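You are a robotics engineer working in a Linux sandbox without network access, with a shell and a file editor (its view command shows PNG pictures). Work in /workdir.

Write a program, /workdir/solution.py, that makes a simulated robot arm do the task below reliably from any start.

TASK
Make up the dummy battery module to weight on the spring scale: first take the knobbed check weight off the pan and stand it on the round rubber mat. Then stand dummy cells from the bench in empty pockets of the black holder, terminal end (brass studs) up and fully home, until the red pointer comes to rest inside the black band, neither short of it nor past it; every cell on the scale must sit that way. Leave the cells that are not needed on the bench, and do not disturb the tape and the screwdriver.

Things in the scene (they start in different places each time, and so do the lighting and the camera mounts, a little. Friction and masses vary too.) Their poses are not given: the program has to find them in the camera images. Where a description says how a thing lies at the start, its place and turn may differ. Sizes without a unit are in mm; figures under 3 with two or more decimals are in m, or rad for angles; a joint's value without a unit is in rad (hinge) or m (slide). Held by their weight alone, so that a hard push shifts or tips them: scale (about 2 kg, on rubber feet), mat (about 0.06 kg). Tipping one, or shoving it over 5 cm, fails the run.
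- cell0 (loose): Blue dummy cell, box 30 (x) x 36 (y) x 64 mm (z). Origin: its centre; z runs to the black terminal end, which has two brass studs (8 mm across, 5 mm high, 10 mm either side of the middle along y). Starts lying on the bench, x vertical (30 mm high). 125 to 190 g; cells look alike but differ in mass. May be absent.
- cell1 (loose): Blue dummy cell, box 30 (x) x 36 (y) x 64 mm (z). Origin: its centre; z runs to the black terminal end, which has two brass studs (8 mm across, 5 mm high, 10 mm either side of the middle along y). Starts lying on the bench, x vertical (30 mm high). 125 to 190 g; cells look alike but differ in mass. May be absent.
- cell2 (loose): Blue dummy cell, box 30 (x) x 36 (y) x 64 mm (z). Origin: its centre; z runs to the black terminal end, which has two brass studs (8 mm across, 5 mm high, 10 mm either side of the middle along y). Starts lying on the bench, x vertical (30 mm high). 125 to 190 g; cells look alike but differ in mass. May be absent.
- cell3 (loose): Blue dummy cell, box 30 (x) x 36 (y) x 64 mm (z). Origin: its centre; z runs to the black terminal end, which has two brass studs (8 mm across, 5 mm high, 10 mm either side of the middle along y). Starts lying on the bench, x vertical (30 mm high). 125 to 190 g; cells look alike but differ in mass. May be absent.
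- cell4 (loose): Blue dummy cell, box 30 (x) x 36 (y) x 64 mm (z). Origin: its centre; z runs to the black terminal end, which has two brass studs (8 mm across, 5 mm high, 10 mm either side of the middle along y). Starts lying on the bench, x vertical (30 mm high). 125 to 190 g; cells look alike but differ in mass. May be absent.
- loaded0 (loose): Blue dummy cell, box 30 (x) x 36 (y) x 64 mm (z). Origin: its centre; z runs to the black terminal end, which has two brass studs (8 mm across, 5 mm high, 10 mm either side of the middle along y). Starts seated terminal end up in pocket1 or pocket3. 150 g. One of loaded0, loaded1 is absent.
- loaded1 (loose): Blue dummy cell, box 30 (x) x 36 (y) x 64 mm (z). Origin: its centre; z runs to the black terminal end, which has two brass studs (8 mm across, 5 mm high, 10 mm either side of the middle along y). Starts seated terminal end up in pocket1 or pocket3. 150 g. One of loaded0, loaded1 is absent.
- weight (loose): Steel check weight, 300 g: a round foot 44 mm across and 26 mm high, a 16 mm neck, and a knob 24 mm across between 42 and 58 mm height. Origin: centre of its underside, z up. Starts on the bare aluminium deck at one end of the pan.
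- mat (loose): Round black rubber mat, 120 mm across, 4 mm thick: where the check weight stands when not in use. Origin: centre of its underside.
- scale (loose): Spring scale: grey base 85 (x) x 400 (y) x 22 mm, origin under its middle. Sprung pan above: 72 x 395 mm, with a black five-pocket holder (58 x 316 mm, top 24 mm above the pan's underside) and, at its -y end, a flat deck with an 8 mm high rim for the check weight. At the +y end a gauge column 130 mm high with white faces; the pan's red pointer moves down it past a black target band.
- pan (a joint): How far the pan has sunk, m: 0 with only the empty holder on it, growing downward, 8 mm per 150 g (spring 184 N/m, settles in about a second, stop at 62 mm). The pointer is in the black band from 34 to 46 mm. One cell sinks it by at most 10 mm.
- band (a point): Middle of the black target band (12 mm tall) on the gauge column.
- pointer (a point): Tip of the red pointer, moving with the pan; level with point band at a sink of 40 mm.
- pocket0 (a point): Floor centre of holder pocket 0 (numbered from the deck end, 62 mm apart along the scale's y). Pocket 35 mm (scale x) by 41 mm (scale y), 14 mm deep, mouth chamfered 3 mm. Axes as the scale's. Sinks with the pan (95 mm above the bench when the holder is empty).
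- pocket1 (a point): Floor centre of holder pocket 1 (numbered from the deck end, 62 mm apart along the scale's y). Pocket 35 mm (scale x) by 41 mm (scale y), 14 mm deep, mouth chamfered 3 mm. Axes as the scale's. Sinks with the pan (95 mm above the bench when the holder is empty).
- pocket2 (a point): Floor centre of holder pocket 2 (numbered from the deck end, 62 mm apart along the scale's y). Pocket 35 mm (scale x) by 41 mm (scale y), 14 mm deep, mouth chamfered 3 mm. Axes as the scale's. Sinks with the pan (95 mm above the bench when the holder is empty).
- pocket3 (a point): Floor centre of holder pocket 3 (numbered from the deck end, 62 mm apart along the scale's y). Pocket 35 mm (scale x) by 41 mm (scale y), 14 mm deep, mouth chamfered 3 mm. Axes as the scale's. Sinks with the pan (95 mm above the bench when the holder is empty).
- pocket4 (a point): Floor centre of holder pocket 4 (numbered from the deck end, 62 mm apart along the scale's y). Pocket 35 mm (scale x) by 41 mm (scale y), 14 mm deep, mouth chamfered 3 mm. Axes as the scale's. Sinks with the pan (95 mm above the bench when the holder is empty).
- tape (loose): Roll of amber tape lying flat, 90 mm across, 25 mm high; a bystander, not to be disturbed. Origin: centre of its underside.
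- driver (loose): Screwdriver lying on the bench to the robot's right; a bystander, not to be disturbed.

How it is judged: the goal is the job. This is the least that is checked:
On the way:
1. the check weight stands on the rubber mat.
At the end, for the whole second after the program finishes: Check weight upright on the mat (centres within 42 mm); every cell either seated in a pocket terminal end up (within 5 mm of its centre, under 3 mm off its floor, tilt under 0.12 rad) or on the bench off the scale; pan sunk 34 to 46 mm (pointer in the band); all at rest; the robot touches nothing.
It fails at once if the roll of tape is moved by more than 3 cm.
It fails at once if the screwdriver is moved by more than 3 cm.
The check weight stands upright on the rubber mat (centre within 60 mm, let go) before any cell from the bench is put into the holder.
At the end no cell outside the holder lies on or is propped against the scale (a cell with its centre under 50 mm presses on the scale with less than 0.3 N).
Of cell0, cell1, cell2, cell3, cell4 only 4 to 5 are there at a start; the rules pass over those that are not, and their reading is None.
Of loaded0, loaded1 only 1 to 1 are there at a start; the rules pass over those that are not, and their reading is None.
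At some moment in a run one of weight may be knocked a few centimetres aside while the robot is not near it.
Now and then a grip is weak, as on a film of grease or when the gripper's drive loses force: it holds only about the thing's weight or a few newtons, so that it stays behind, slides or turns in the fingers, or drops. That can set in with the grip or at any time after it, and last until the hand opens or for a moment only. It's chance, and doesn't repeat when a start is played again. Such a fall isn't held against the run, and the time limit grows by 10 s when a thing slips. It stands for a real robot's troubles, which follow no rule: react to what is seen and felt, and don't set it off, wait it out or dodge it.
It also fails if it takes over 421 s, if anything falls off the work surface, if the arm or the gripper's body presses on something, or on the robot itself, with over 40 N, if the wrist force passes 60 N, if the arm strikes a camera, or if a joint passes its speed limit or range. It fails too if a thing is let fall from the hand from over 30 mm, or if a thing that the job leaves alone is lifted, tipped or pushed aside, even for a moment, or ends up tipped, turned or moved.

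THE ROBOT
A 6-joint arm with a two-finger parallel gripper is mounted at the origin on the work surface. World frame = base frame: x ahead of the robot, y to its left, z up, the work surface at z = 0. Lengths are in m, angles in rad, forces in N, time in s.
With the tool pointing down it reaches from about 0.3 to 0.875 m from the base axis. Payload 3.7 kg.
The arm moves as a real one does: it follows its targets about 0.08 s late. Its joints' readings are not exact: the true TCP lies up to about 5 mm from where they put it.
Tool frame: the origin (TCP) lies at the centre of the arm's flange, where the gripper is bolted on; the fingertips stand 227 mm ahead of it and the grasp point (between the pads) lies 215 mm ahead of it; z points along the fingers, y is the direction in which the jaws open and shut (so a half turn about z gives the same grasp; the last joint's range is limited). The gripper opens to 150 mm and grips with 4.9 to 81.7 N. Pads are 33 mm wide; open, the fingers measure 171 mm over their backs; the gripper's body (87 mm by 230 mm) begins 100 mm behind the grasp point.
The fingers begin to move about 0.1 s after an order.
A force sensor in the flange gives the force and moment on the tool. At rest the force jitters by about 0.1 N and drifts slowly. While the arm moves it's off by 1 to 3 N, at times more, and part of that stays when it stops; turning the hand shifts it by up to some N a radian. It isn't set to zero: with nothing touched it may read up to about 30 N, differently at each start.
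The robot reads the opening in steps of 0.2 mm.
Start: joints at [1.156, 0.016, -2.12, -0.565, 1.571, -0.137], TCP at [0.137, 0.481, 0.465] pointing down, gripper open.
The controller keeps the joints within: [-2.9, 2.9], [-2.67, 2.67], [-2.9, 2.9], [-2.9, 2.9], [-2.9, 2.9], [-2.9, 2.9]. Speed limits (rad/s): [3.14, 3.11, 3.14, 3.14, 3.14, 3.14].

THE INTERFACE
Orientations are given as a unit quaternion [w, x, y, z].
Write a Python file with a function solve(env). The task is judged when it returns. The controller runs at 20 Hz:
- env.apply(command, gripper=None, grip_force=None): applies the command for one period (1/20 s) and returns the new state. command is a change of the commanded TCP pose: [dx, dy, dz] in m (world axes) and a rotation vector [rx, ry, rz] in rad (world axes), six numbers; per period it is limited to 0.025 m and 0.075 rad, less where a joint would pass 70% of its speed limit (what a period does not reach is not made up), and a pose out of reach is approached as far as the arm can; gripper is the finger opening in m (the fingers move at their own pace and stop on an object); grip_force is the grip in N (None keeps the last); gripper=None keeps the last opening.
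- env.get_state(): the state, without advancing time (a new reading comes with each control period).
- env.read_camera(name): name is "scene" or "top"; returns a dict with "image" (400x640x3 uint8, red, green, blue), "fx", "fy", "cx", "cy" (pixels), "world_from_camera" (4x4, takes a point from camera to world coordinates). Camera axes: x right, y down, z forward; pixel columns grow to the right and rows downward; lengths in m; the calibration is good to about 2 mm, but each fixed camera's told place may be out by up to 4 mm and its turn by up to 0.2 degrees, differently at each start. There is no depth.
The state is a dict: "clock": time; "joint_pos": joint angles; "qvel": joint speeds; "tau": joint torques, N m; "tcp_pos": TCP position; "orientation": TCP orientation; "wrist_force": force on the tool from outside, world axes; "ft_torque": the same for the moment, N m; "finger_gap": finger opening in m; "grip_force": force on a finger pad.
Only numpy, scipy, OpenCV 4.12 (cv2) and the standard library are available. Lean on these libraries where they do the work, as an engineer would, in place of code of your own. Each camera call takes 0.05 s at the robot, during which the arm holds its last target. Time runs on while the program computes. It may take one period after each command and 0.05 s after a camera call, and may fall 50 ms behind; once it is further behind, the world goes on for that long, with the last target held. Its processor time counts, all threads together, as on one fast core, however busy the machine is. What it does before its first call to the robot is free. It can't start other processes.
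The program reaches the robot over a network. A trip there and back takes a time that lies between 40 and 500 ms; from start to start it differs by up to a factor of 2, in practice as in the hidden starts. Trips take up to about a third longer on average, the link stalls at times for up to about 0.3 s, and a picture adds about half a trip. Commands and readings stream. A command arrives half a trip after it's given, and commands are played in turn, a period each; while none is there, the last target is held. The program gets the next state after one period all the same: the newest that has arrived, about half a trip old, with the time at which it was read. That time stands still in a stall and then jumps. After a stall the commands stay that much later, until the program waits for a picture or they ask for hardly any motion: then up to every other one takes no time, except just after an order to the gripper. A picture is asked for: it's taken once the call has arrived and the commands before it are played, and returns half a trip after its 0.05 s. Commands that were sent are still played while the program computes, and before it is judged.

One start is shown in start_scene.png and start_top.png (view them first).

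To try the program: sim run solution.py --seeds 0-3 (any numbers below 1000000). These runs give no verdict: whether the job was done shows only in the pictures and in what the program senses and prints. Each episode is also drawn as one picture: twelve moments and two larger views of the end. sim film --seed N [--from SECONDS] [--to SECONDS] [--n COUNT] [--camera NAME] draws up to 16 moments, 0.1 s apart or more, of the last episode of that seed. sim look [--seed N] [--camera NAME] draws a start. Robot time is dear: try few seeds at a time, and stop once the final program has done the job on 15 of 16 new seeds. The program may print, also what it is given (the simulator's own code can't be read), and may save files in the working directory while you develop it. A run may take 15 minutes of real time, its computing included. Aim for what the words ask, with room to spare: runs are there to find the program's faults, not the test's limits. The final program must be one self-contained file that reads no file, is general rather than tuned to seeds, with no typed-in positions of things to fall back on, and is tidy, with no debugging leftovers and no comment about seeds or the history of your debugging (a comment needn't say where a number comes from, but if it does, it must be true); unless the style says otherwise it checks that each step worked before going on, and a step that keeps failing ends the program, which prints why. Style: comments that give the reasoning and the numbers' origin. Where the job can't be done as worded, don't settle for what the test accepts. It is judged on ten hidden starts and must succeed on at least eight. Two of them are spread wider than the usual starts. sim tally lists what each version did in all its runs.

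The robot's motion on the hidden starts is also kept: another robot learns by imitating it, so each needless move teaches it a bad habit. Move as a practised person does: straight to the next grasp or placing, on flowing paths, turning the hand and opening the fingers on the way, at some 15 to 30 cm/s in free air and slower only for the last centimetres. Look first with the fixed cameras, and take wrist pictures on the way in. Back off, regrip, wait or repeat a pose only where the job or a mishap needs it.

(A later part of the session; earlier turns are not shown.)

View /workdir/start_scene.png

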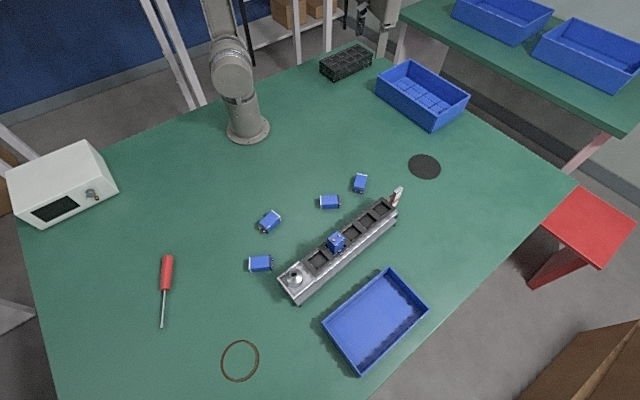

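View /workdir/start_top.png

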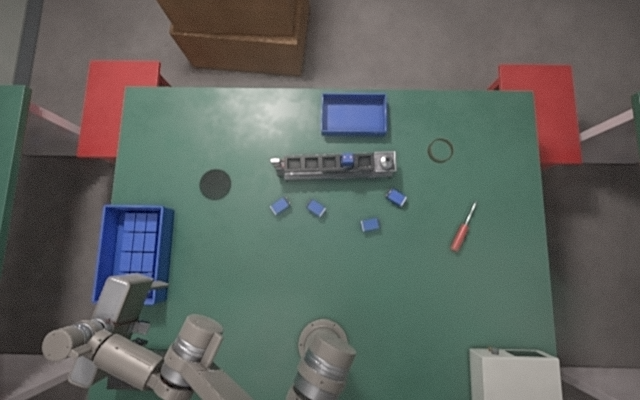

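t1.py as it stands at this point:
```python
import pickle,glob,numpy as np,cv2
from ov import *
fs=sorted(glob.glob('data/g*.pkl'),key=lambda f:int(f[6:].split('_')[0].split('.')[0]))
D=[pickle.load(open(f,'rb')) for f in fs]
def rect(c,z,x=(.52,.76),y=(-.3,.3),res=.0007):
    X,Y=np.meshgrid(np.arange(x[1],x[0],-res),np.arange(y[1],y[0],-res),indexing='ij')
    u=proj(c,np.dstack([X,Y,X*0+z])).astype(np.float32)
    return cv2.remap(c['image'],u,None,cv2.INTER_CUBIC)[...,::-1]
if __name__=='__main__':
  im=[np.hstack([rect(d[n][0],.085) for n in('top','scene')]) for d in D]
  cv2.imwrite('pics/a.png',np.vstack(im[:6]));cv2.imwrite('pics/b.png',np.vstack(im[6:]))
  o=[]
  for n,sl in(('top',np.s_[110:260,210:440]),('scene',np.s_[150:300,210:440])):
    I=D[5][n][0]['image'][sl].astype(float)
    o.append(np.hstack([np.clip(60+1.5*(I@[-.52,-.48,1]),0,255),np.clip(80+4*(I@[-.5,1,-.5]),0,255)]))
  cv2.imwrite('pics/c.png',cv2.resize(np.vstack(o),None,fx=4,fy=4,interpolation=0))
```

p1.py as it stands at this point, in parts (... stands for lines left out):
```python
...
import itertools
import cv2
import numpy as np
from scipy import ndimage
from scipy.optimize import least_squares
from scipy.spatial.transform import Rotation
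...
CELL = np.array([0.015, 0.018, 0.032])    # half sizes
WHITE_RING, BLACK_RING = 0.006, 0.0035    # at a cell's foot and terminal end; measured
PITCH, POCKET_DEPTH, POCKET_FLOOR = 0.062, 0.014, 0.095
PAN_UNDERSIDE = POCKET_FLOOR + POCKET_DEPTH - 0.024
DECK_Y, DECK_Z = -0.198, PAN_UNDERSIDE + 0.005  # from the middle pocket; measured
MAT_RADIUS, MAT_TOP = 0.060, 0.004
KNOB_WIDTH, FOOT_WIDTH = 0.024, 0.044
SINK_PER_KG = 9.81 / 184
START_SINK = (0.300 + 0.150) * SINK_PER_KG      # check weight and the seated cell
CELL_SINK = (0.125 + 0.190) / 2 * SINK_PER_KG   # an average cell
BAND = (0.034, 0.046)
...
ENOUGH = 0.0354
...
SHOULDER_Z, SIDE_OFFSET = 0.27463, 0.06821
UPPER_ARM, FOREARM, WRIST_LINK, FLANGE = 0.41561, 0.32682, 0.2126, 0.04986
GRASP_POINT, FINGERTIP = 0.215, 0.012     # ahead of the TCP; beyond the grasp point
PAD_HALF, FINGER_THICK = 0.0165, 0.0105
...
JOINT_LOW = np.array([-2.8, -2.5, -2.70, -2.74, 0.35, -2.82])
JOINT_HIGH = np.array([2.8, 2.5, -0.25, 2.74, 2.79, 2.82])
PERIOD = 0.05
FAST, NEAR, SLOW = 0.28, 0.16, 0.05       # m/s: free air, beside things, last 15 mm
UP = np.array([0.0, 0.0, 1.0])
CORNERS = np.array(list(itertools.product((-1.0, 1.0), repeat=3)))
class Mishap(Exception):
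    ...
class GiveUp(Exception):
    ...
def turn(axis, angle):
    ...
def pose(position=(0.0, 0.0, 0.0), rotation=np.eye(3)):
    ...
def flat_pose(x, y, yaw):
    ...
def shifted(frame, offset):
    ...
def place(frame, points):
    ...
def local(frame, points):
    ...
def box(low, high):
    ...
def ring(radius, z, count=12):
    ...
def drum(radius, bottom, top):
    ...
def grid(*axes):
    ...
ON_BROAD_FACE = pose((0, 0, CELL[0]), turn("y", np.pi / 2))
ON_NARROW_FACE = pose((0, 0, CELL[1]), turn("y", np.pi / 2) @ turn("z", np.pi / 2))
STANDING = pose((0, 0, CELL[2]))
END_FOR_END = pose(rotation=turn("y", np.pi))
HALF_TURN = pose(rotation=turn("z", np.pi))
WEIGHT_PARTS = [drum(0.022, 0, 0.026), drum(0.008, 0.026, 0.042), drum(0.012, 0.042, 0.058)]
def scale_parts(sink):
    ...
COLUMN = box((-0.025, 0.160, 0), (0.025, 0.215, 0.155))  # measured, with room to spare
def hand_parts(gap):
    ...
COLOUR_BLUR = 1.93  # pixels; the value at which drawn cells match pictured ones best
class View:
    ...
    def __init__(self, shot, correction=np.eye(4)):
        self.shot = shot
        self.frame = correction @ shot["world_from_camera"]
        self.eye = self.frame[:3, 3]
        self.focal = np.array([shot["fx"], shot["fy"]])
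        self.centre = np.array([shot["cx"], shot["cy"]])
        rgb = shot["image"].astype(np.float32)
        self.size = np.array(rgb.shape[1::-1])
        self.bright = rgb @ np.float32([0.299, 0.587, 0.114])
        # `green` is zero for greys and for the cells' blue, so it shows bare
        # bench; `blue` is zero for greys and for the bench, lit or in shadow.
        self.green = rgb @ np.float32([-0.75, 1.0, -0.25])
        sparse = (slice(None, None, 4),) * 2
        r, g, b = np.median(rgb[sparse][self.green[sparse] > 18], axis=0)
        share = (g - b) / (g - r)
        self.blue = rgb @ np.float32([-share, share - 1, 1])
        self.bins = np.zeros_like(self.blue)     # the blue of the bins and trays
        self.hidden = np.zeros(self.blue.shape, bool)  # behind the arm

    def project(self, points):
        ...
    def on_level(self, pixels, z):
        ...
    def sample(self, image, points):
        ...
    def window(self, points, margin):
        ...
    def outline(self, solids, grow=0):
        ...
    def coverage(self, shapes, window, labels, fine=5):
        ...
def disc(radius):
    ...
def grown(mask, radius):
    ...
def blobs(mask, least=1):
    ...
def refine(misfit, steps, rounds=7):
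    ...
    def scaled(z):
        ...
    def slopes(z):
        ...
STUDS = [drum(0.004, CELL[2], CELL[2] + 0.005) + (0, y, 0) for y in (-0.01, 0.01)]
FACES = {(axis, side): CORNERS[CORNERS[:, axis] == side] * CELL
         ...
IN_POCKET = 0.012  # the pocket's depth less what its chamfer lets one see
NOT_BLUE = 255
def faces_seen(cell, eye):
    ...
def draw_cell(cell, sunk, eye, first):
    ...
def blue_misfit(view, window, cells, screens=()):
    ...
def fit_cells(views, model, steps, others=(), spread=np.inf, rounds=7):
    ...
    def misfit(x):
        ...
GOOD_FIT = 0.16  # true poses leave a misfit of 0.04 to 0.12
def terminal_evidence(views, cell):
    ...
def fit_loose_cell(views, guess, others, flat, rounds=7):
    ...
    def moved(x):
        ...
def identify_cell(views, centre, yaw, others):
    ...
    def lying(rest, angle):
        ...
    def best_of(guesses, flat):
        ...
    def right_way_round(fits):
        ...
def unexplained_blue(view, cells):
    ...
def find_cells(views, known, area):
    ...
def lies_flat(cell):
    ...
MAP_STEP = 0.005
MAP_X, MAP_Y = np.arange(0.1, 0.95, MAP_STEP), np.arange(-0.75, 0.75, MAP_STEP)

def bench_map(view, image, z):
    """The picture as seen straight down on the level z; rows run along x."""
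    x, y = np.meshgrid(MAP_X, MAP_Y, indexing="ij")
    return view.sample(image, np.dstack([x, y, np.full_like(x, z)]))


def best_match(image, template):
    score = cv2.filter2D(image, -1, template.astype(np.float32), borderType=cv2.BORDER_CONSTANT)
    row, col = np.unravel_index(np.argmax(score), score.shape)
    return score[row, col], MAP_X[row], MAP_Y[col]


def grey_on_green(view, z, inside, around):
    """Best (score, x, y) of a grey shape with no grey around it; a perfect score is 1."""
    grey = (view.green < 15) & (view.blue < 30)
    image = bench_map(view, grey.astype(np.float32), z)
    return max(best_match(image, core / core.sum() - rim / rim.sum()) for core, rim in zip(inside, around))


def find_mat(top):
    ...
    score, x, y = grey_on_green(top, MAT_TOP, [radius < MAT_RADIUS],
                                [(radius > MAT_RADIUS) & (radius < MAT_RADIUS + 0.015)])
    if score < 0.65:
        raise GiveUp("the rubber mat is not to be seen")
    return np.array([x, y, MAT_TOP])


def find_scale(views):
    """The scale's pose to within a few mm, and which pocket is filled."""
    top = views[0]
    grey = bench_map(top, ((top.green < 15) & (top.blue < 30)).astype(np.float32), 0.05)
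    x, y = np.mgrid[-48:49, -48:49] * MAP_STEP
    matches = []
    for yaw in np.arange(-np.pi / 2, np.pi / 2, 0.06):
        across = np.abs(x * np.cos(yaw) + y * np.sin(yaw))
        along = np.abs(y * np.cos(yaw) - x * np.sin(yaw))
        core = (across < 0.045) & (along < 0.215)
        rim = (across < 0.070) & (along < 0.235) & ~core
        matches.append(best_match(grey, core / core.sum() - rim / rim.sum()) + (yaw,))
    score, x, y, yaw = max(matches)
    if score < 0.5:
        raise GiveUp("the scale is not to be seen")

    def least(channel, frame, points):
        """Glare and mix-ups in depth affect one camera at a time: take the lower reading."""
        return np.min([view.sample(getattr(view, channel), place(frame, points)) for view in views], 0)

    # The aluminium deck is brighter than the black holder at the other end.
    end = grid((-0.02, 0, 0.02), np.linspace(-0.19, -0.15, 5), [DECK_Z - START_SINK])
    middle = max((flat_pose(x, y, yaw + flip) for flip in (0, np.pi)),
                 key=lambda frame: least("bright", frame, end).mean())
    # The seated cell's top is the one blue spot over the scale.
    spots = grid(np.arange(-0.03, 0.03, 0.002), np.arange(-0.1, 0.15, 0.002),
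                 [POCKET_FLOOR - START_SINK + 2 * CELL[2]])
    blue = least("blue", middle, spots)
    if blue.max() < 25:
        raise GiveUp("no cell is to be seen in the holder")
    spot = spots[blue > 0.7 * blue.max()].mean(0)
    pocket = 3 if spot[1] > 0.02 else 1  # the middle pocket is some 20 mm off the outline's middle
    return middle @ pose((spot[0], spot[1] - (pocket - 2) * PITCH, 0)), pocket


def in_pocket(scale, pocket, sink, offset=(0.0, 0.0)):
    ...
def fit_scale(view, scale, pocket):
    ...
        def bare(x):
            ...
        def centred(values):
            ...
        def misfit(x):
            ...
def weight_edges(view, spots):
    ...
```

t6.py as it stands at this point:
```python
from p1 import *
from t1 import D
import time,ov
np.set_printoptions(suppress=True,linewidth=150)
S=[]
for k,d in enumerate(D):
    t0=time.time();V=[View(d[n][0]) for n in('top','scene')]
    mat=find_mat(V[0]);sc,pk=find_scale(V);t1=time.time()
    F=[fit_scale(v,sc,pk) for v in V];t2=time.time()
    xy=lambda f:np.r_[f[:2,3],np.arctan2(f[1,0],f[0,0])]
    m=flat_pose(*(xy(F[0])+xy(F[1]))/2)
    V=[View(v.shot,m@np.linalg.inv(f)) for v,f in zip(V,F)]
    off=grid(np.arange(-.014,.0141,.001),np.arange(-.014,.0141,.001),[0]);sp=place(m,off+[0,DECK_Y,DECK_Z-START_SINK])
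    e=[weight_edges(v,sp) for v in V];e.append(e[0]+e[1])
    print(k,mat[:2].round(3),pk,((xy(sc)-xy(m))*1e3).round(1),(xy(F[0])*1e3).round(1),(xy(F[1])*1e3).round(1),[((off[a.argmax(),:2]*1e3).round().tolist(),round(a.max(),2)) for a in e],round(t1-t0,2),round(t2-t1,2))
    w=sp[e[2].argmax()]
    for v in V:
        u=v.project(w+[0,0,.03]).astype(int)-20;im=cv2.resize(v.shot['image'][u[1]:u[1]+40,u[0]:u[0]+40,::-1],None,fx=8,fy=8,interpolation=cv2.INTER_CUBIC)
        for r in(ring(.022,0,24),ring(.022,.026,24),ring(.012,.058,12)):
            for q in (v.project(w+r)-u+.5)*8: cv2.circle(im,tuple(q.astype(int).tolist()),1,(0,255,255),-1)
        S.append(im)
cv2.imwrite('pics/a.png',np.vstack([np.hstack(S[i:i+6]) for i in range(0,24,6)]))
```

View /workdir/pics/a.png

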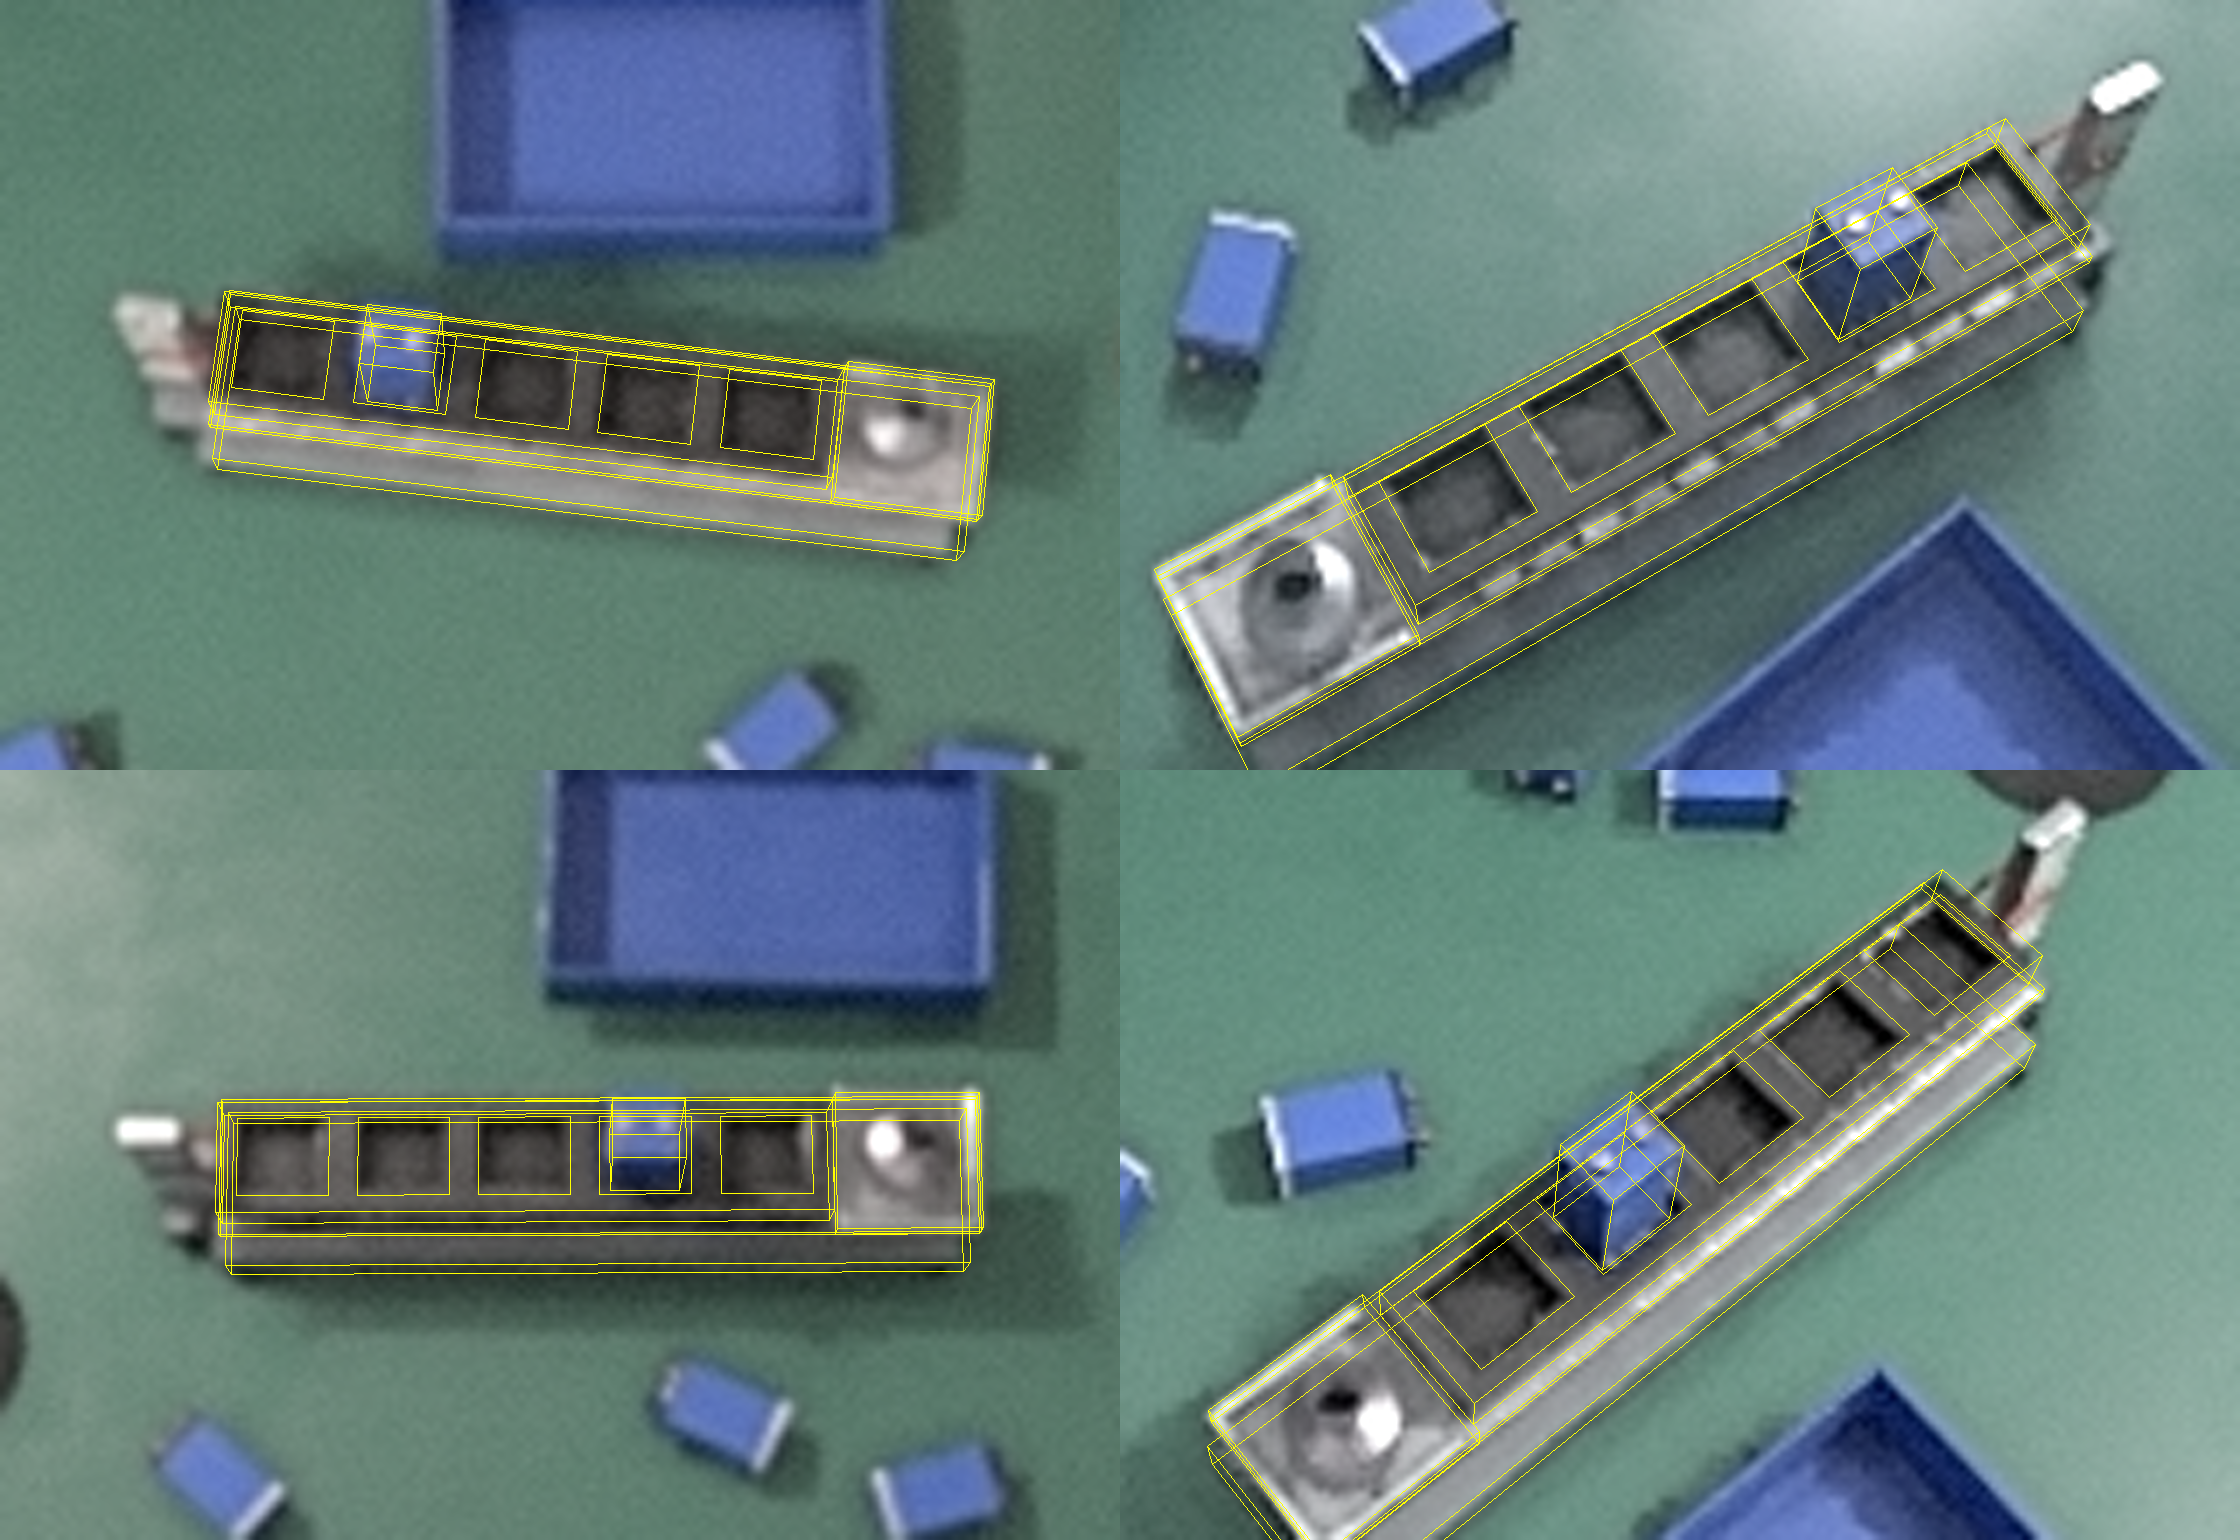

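```bash
cd /workdir; cat > t7.py <<'E'
from p1 import *
from t1 import D
o=[]
for d in D:
    v=View(d['top'][0]);g=v.green;lev=np.median(g[g>12]);print(round(lev,1),np.median(g[:40,400:500]).round(1),end=' | ')
    o.append(np.clip(40+g/lev*150,0,255).astype(np.uint8)[60:400,60:580])
cv2.imwrite('pics/a.png',np.vstack([np.hstack(o[i:i+3]) for i in range(0,12,3)]))
E
python3 t7.py
```

View /workdir/pics/a.png

```text
26.0 -5.8 | 25.2 -3.8 | 26.0 -3.2 | 27.8 -2.2 | 27.5 -0.8 | 26.2 -2.8 | 26.8 -2.5 | 28.0 -0.8 | 25.5 -5.8 | 25.5 -4.0 | 24.5 -3.0 | 27.2 -4.2 |
```

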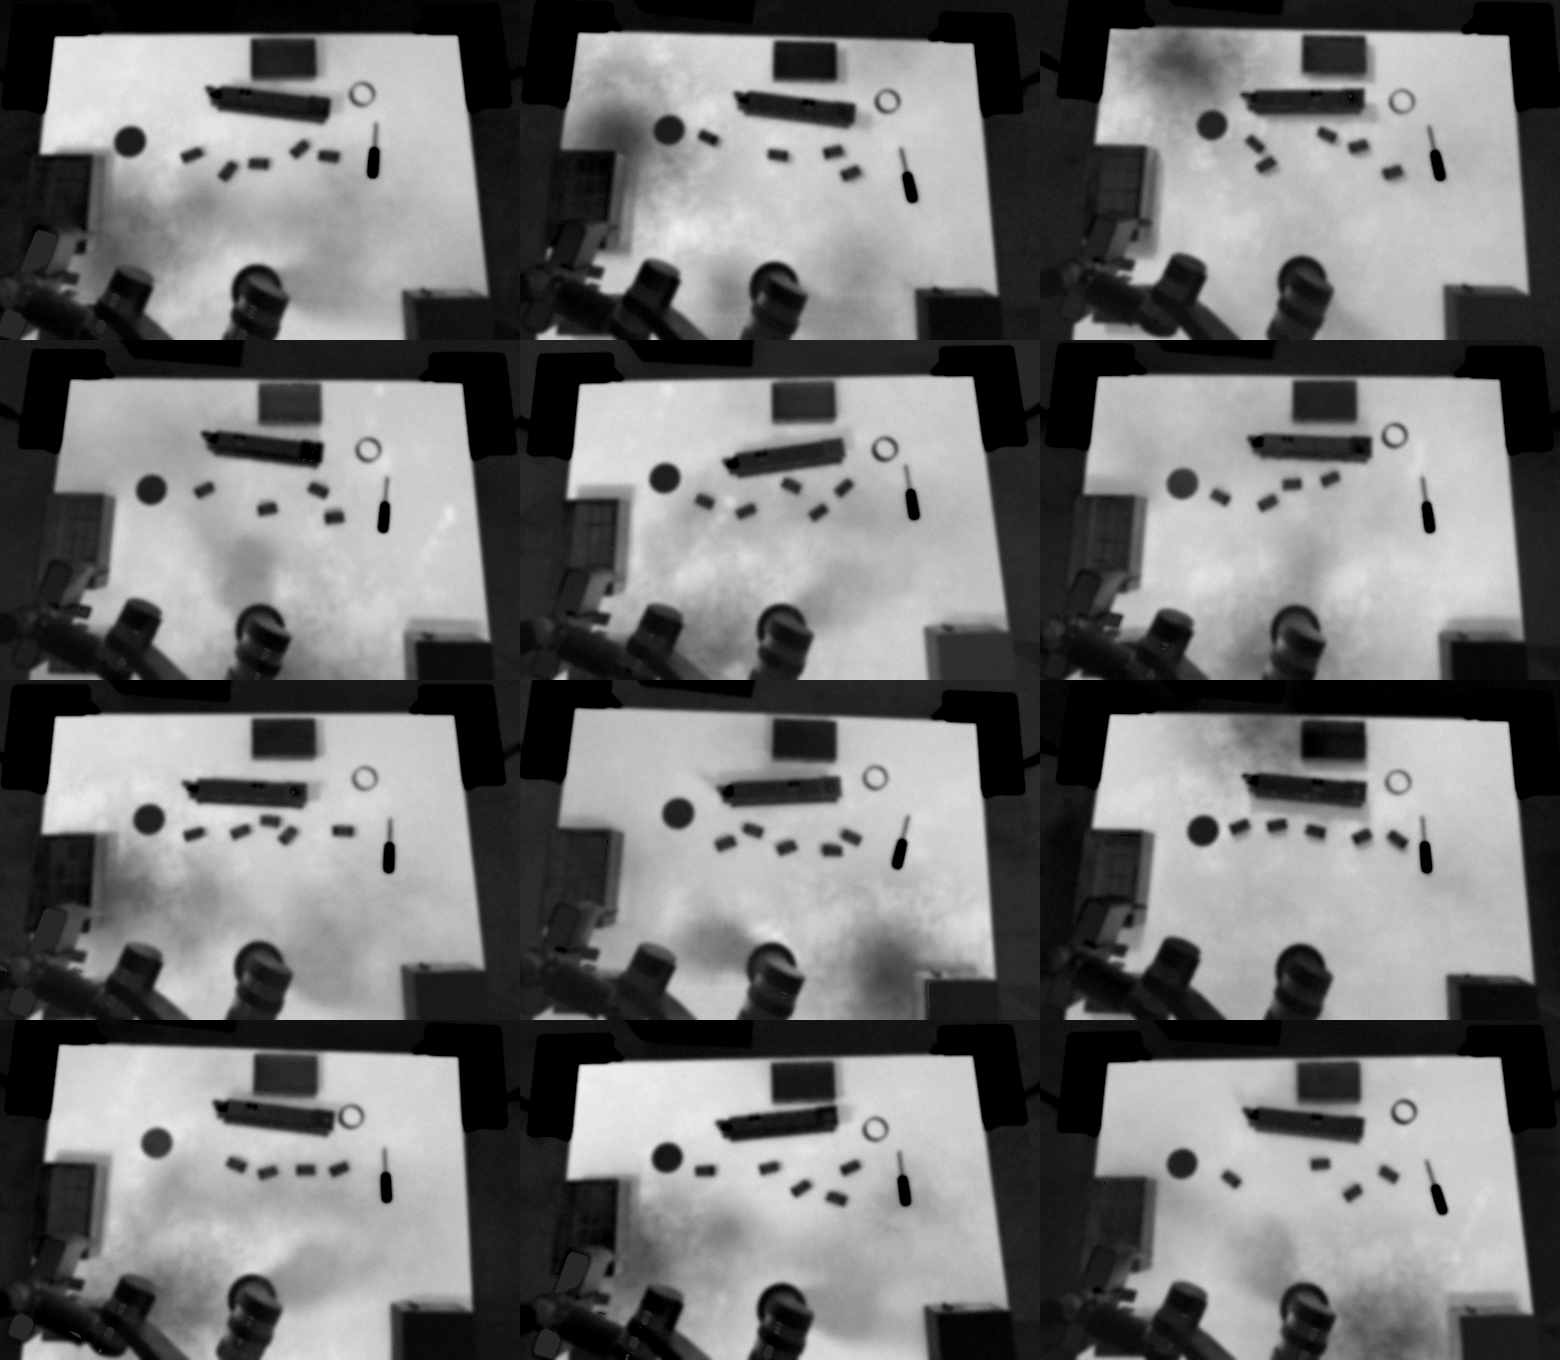

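```bash
cd /workdir; python3 - <<'E'
s=open('p1.py').read()
a=s.index('def grey_on_green');b=s.index('def find_scale')
s=s[:a]+'''def bare_bench(view):
    """Mask of bare bench, whose green reads about 26 against 0 for the things on it.

    Glare washes the green out, but in bright patches wider than any of the things.
    """
    green = view.green > 11
    bright = view.bright > 1.2 * np.median(view.bright[green])
    return green | (cv2.morphologyEx(bright.astype(np.uint8), cv2.MORPH_OPEN, disc(14)) > 0)


def find_mat(top, grey):
    radius = np.hypot(*np.mgrid[-16:17, -16:17]) * MAP_STEP
    core = radius < MAT_RADIUS
    score, x, y = best_match(bench_map(top, grey, MAT_TOP), core, (radius < MAT_RADIUS + 0.015) & ~core)
    if score < 0.6:
        raise GiveUp("the rubber mat is not to be seen")
    return np.array([x, y, MAT_TOP])


'''+s[b:]
s=s.replace('''def best_match(image, template):
    score = cv2.filter2D(image, -1, template.astype(np.float32), borderType=cv2.BORDER_CONSTANT)''','''def best_match(image, core, rim):
    """(score, x, y) of the place where `core` is filled and `rim` is empty; 1 is perfect."""
    score = cv2.filter2D(image, -1, np.float32(core / core.sum() - rim / rim.sum()))''')
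s=s.replace('''def find_scale(views):''','def find_scale(views, grey):').replace('''    top = views[0]
    grey = bench_map(top, ((top.green < 15) & (top.blue < 30)).astype(np.float32), 0.05)
''','''    grey = bench_map(views[0], grey, 0.05)
''').replace('best_match(grey, core / core.sum() - rim / rim.sum())','best_match(grey, core, rim)').replace('self.green[sparse] > 18','self.green[sparse] > 15')
open('p1.py','w').write(s)
E
sed -i 's/mat=find_mat(V\[0\]);sc,pk=find_scale(V)/gr=np.float32(~bare_bench(V[0])\&(V[0].blue<30));mat=find_mat(V[0],gr);sc,pk=find_scale(V,gr)/;s/round(a.max(),2)/round(float(a.max()),2)/' t6.py;OMP_NUM_THREADS=1 python3 t6.py
```

View /workdir/pics/a.png

```text
0 [0.525 0.47 ] 3 [ 2.5 -0.9  6.7] [ 663.   -24.  -135.1] [ 655.   -24.2 -139.9] [([6.0, 2.0], 0.52), ([7.0, 3.0], 0.69), ([7.0, 3.0], 1.19)] 0.16 0.08
1 [0.56 0.41] 1 [ -1.3   0.1 -16.4] [ 649.8  -43.8 -114.9] [ 643.5  -42.9 -114. ] [([1.0, 1.0], 0.6), ([1.0, 1.0], 0.61), ([1.0, 1.0], 1.22)] 0.14 0.08
2 [0.56  0.355] 1 [-4.8 -1.1 23.8] [649.4  24.7  26.8] [648.6  27.   24.1] [([1.0, -1.0], 0.57), ([2.0, -0.0], 0.64), ([1.0, -0.0], 1.19)] 0.14 0.1
3 [0.49 0.42] 3 [ -1.7  -0.7 -14.5] [ 649.9   16.7 -113.2] [ 650.7   19.4 -119.4] [([3.0, 3.0], 0.62), ([11.0, 3.0], 0.55), ([6.0, 2.0], 0.97)] 0.15 0.09
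4 [0.545 0.435] 3 [ -1.   -0.3 -17.5] [603.1   0.8 127.2] [608.1  -6.8 126.2] [([3.0, -1.0], 0.51), ([6.0, -2.0], 0.76), ([7.0, -1.0], 1.22)] 0.15 0.09
5 [0.515 0.425] 3 [-1.  -0.4 19.8] [651.  -29.6 -27.1] [653.  -28.9 -34. ] [([-3.0, 4.0], 0.45), ([-4.0, 5.0], 0.75), ([-3.0, 5.0], 1.2)] 0.15 0.08
6 [0.525 0.405] 1 [ 2.7  0.3 -9.4] [619.7  59.2 -65.3] [620.2  58.6 -57.4] [([5.0, -0.0], 0.66), ([6.0, -0.0], 0.61), ([5.0, -0.0], 1.26)] 0.15 0.07
7 [0.54 0.36] 1 [-4.3  0.3 31.4] [626.1   3.   77.2] [631.1   2.   78.4] [([4.0, 5.0], 0.61), ([5.0, 6.0], 0.59), ([5.0, 6.0], 1.19)] 0.15 0.08
8 [0.475 0.375] 1 [-4.4  0.5  4.9] [637.4  17.2 -72.1] [639.   18.4 -79.3] [([-7.0, -0.0], 0.41), ([-6.0, 1.0], 0.59), ([-6.0, 1.0], 0.99)] 0.14 0.07
9 [0.56 0.38] 3 [ 1.6 -0.7 28.5] [667.9 -43.9 -98.7] [ 669.6  -40.  -100. ] [([-8.0, 3.0], 0.49), ([-4.0, -1.0], 0.64), ([-4.0, -1.0], 1.01)] 0.14 0.09
10 [0.555 0.425] 3 [ 6.9 -4.  31.5] [667.8  18.3  76.2] [659.9  19.9  79.1] [([-9.0, 2.0], 0.56), ([-6.0, -2.0], 0.61), ([-7.0, -2.0], 1.11)] 0.15 0.1
11 [0.515 0.465] 1 [-2.6  1.2 -1.6] [ 662.5   12.9 -127.8] [ 664.4   10.9 -130.6] [([-0.0, 2.0], 0.59), ([5.0, -0.0], 0.47), ([1.0, 1.0], 0.98)] 0.15 0.08
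```

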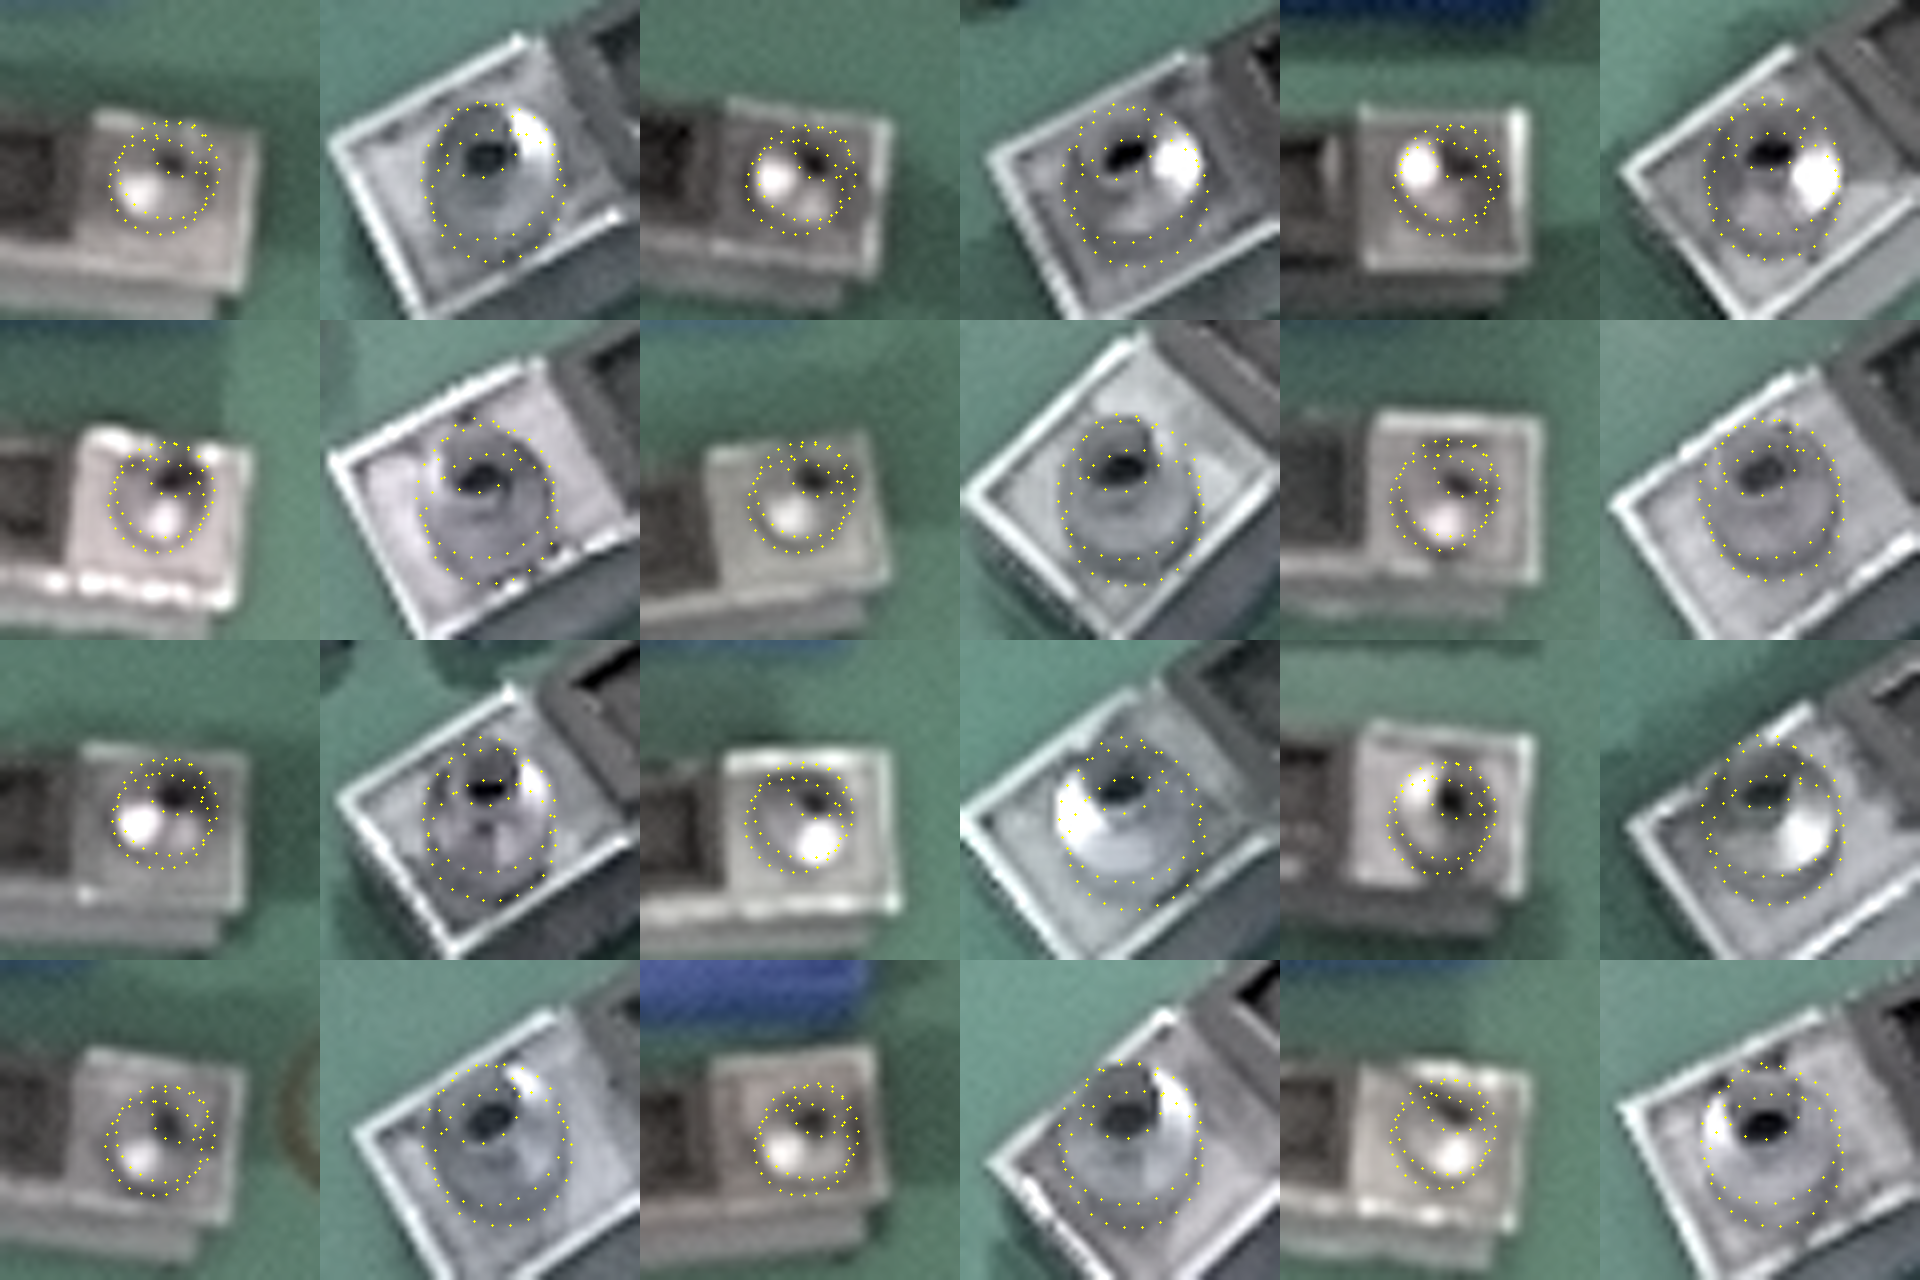

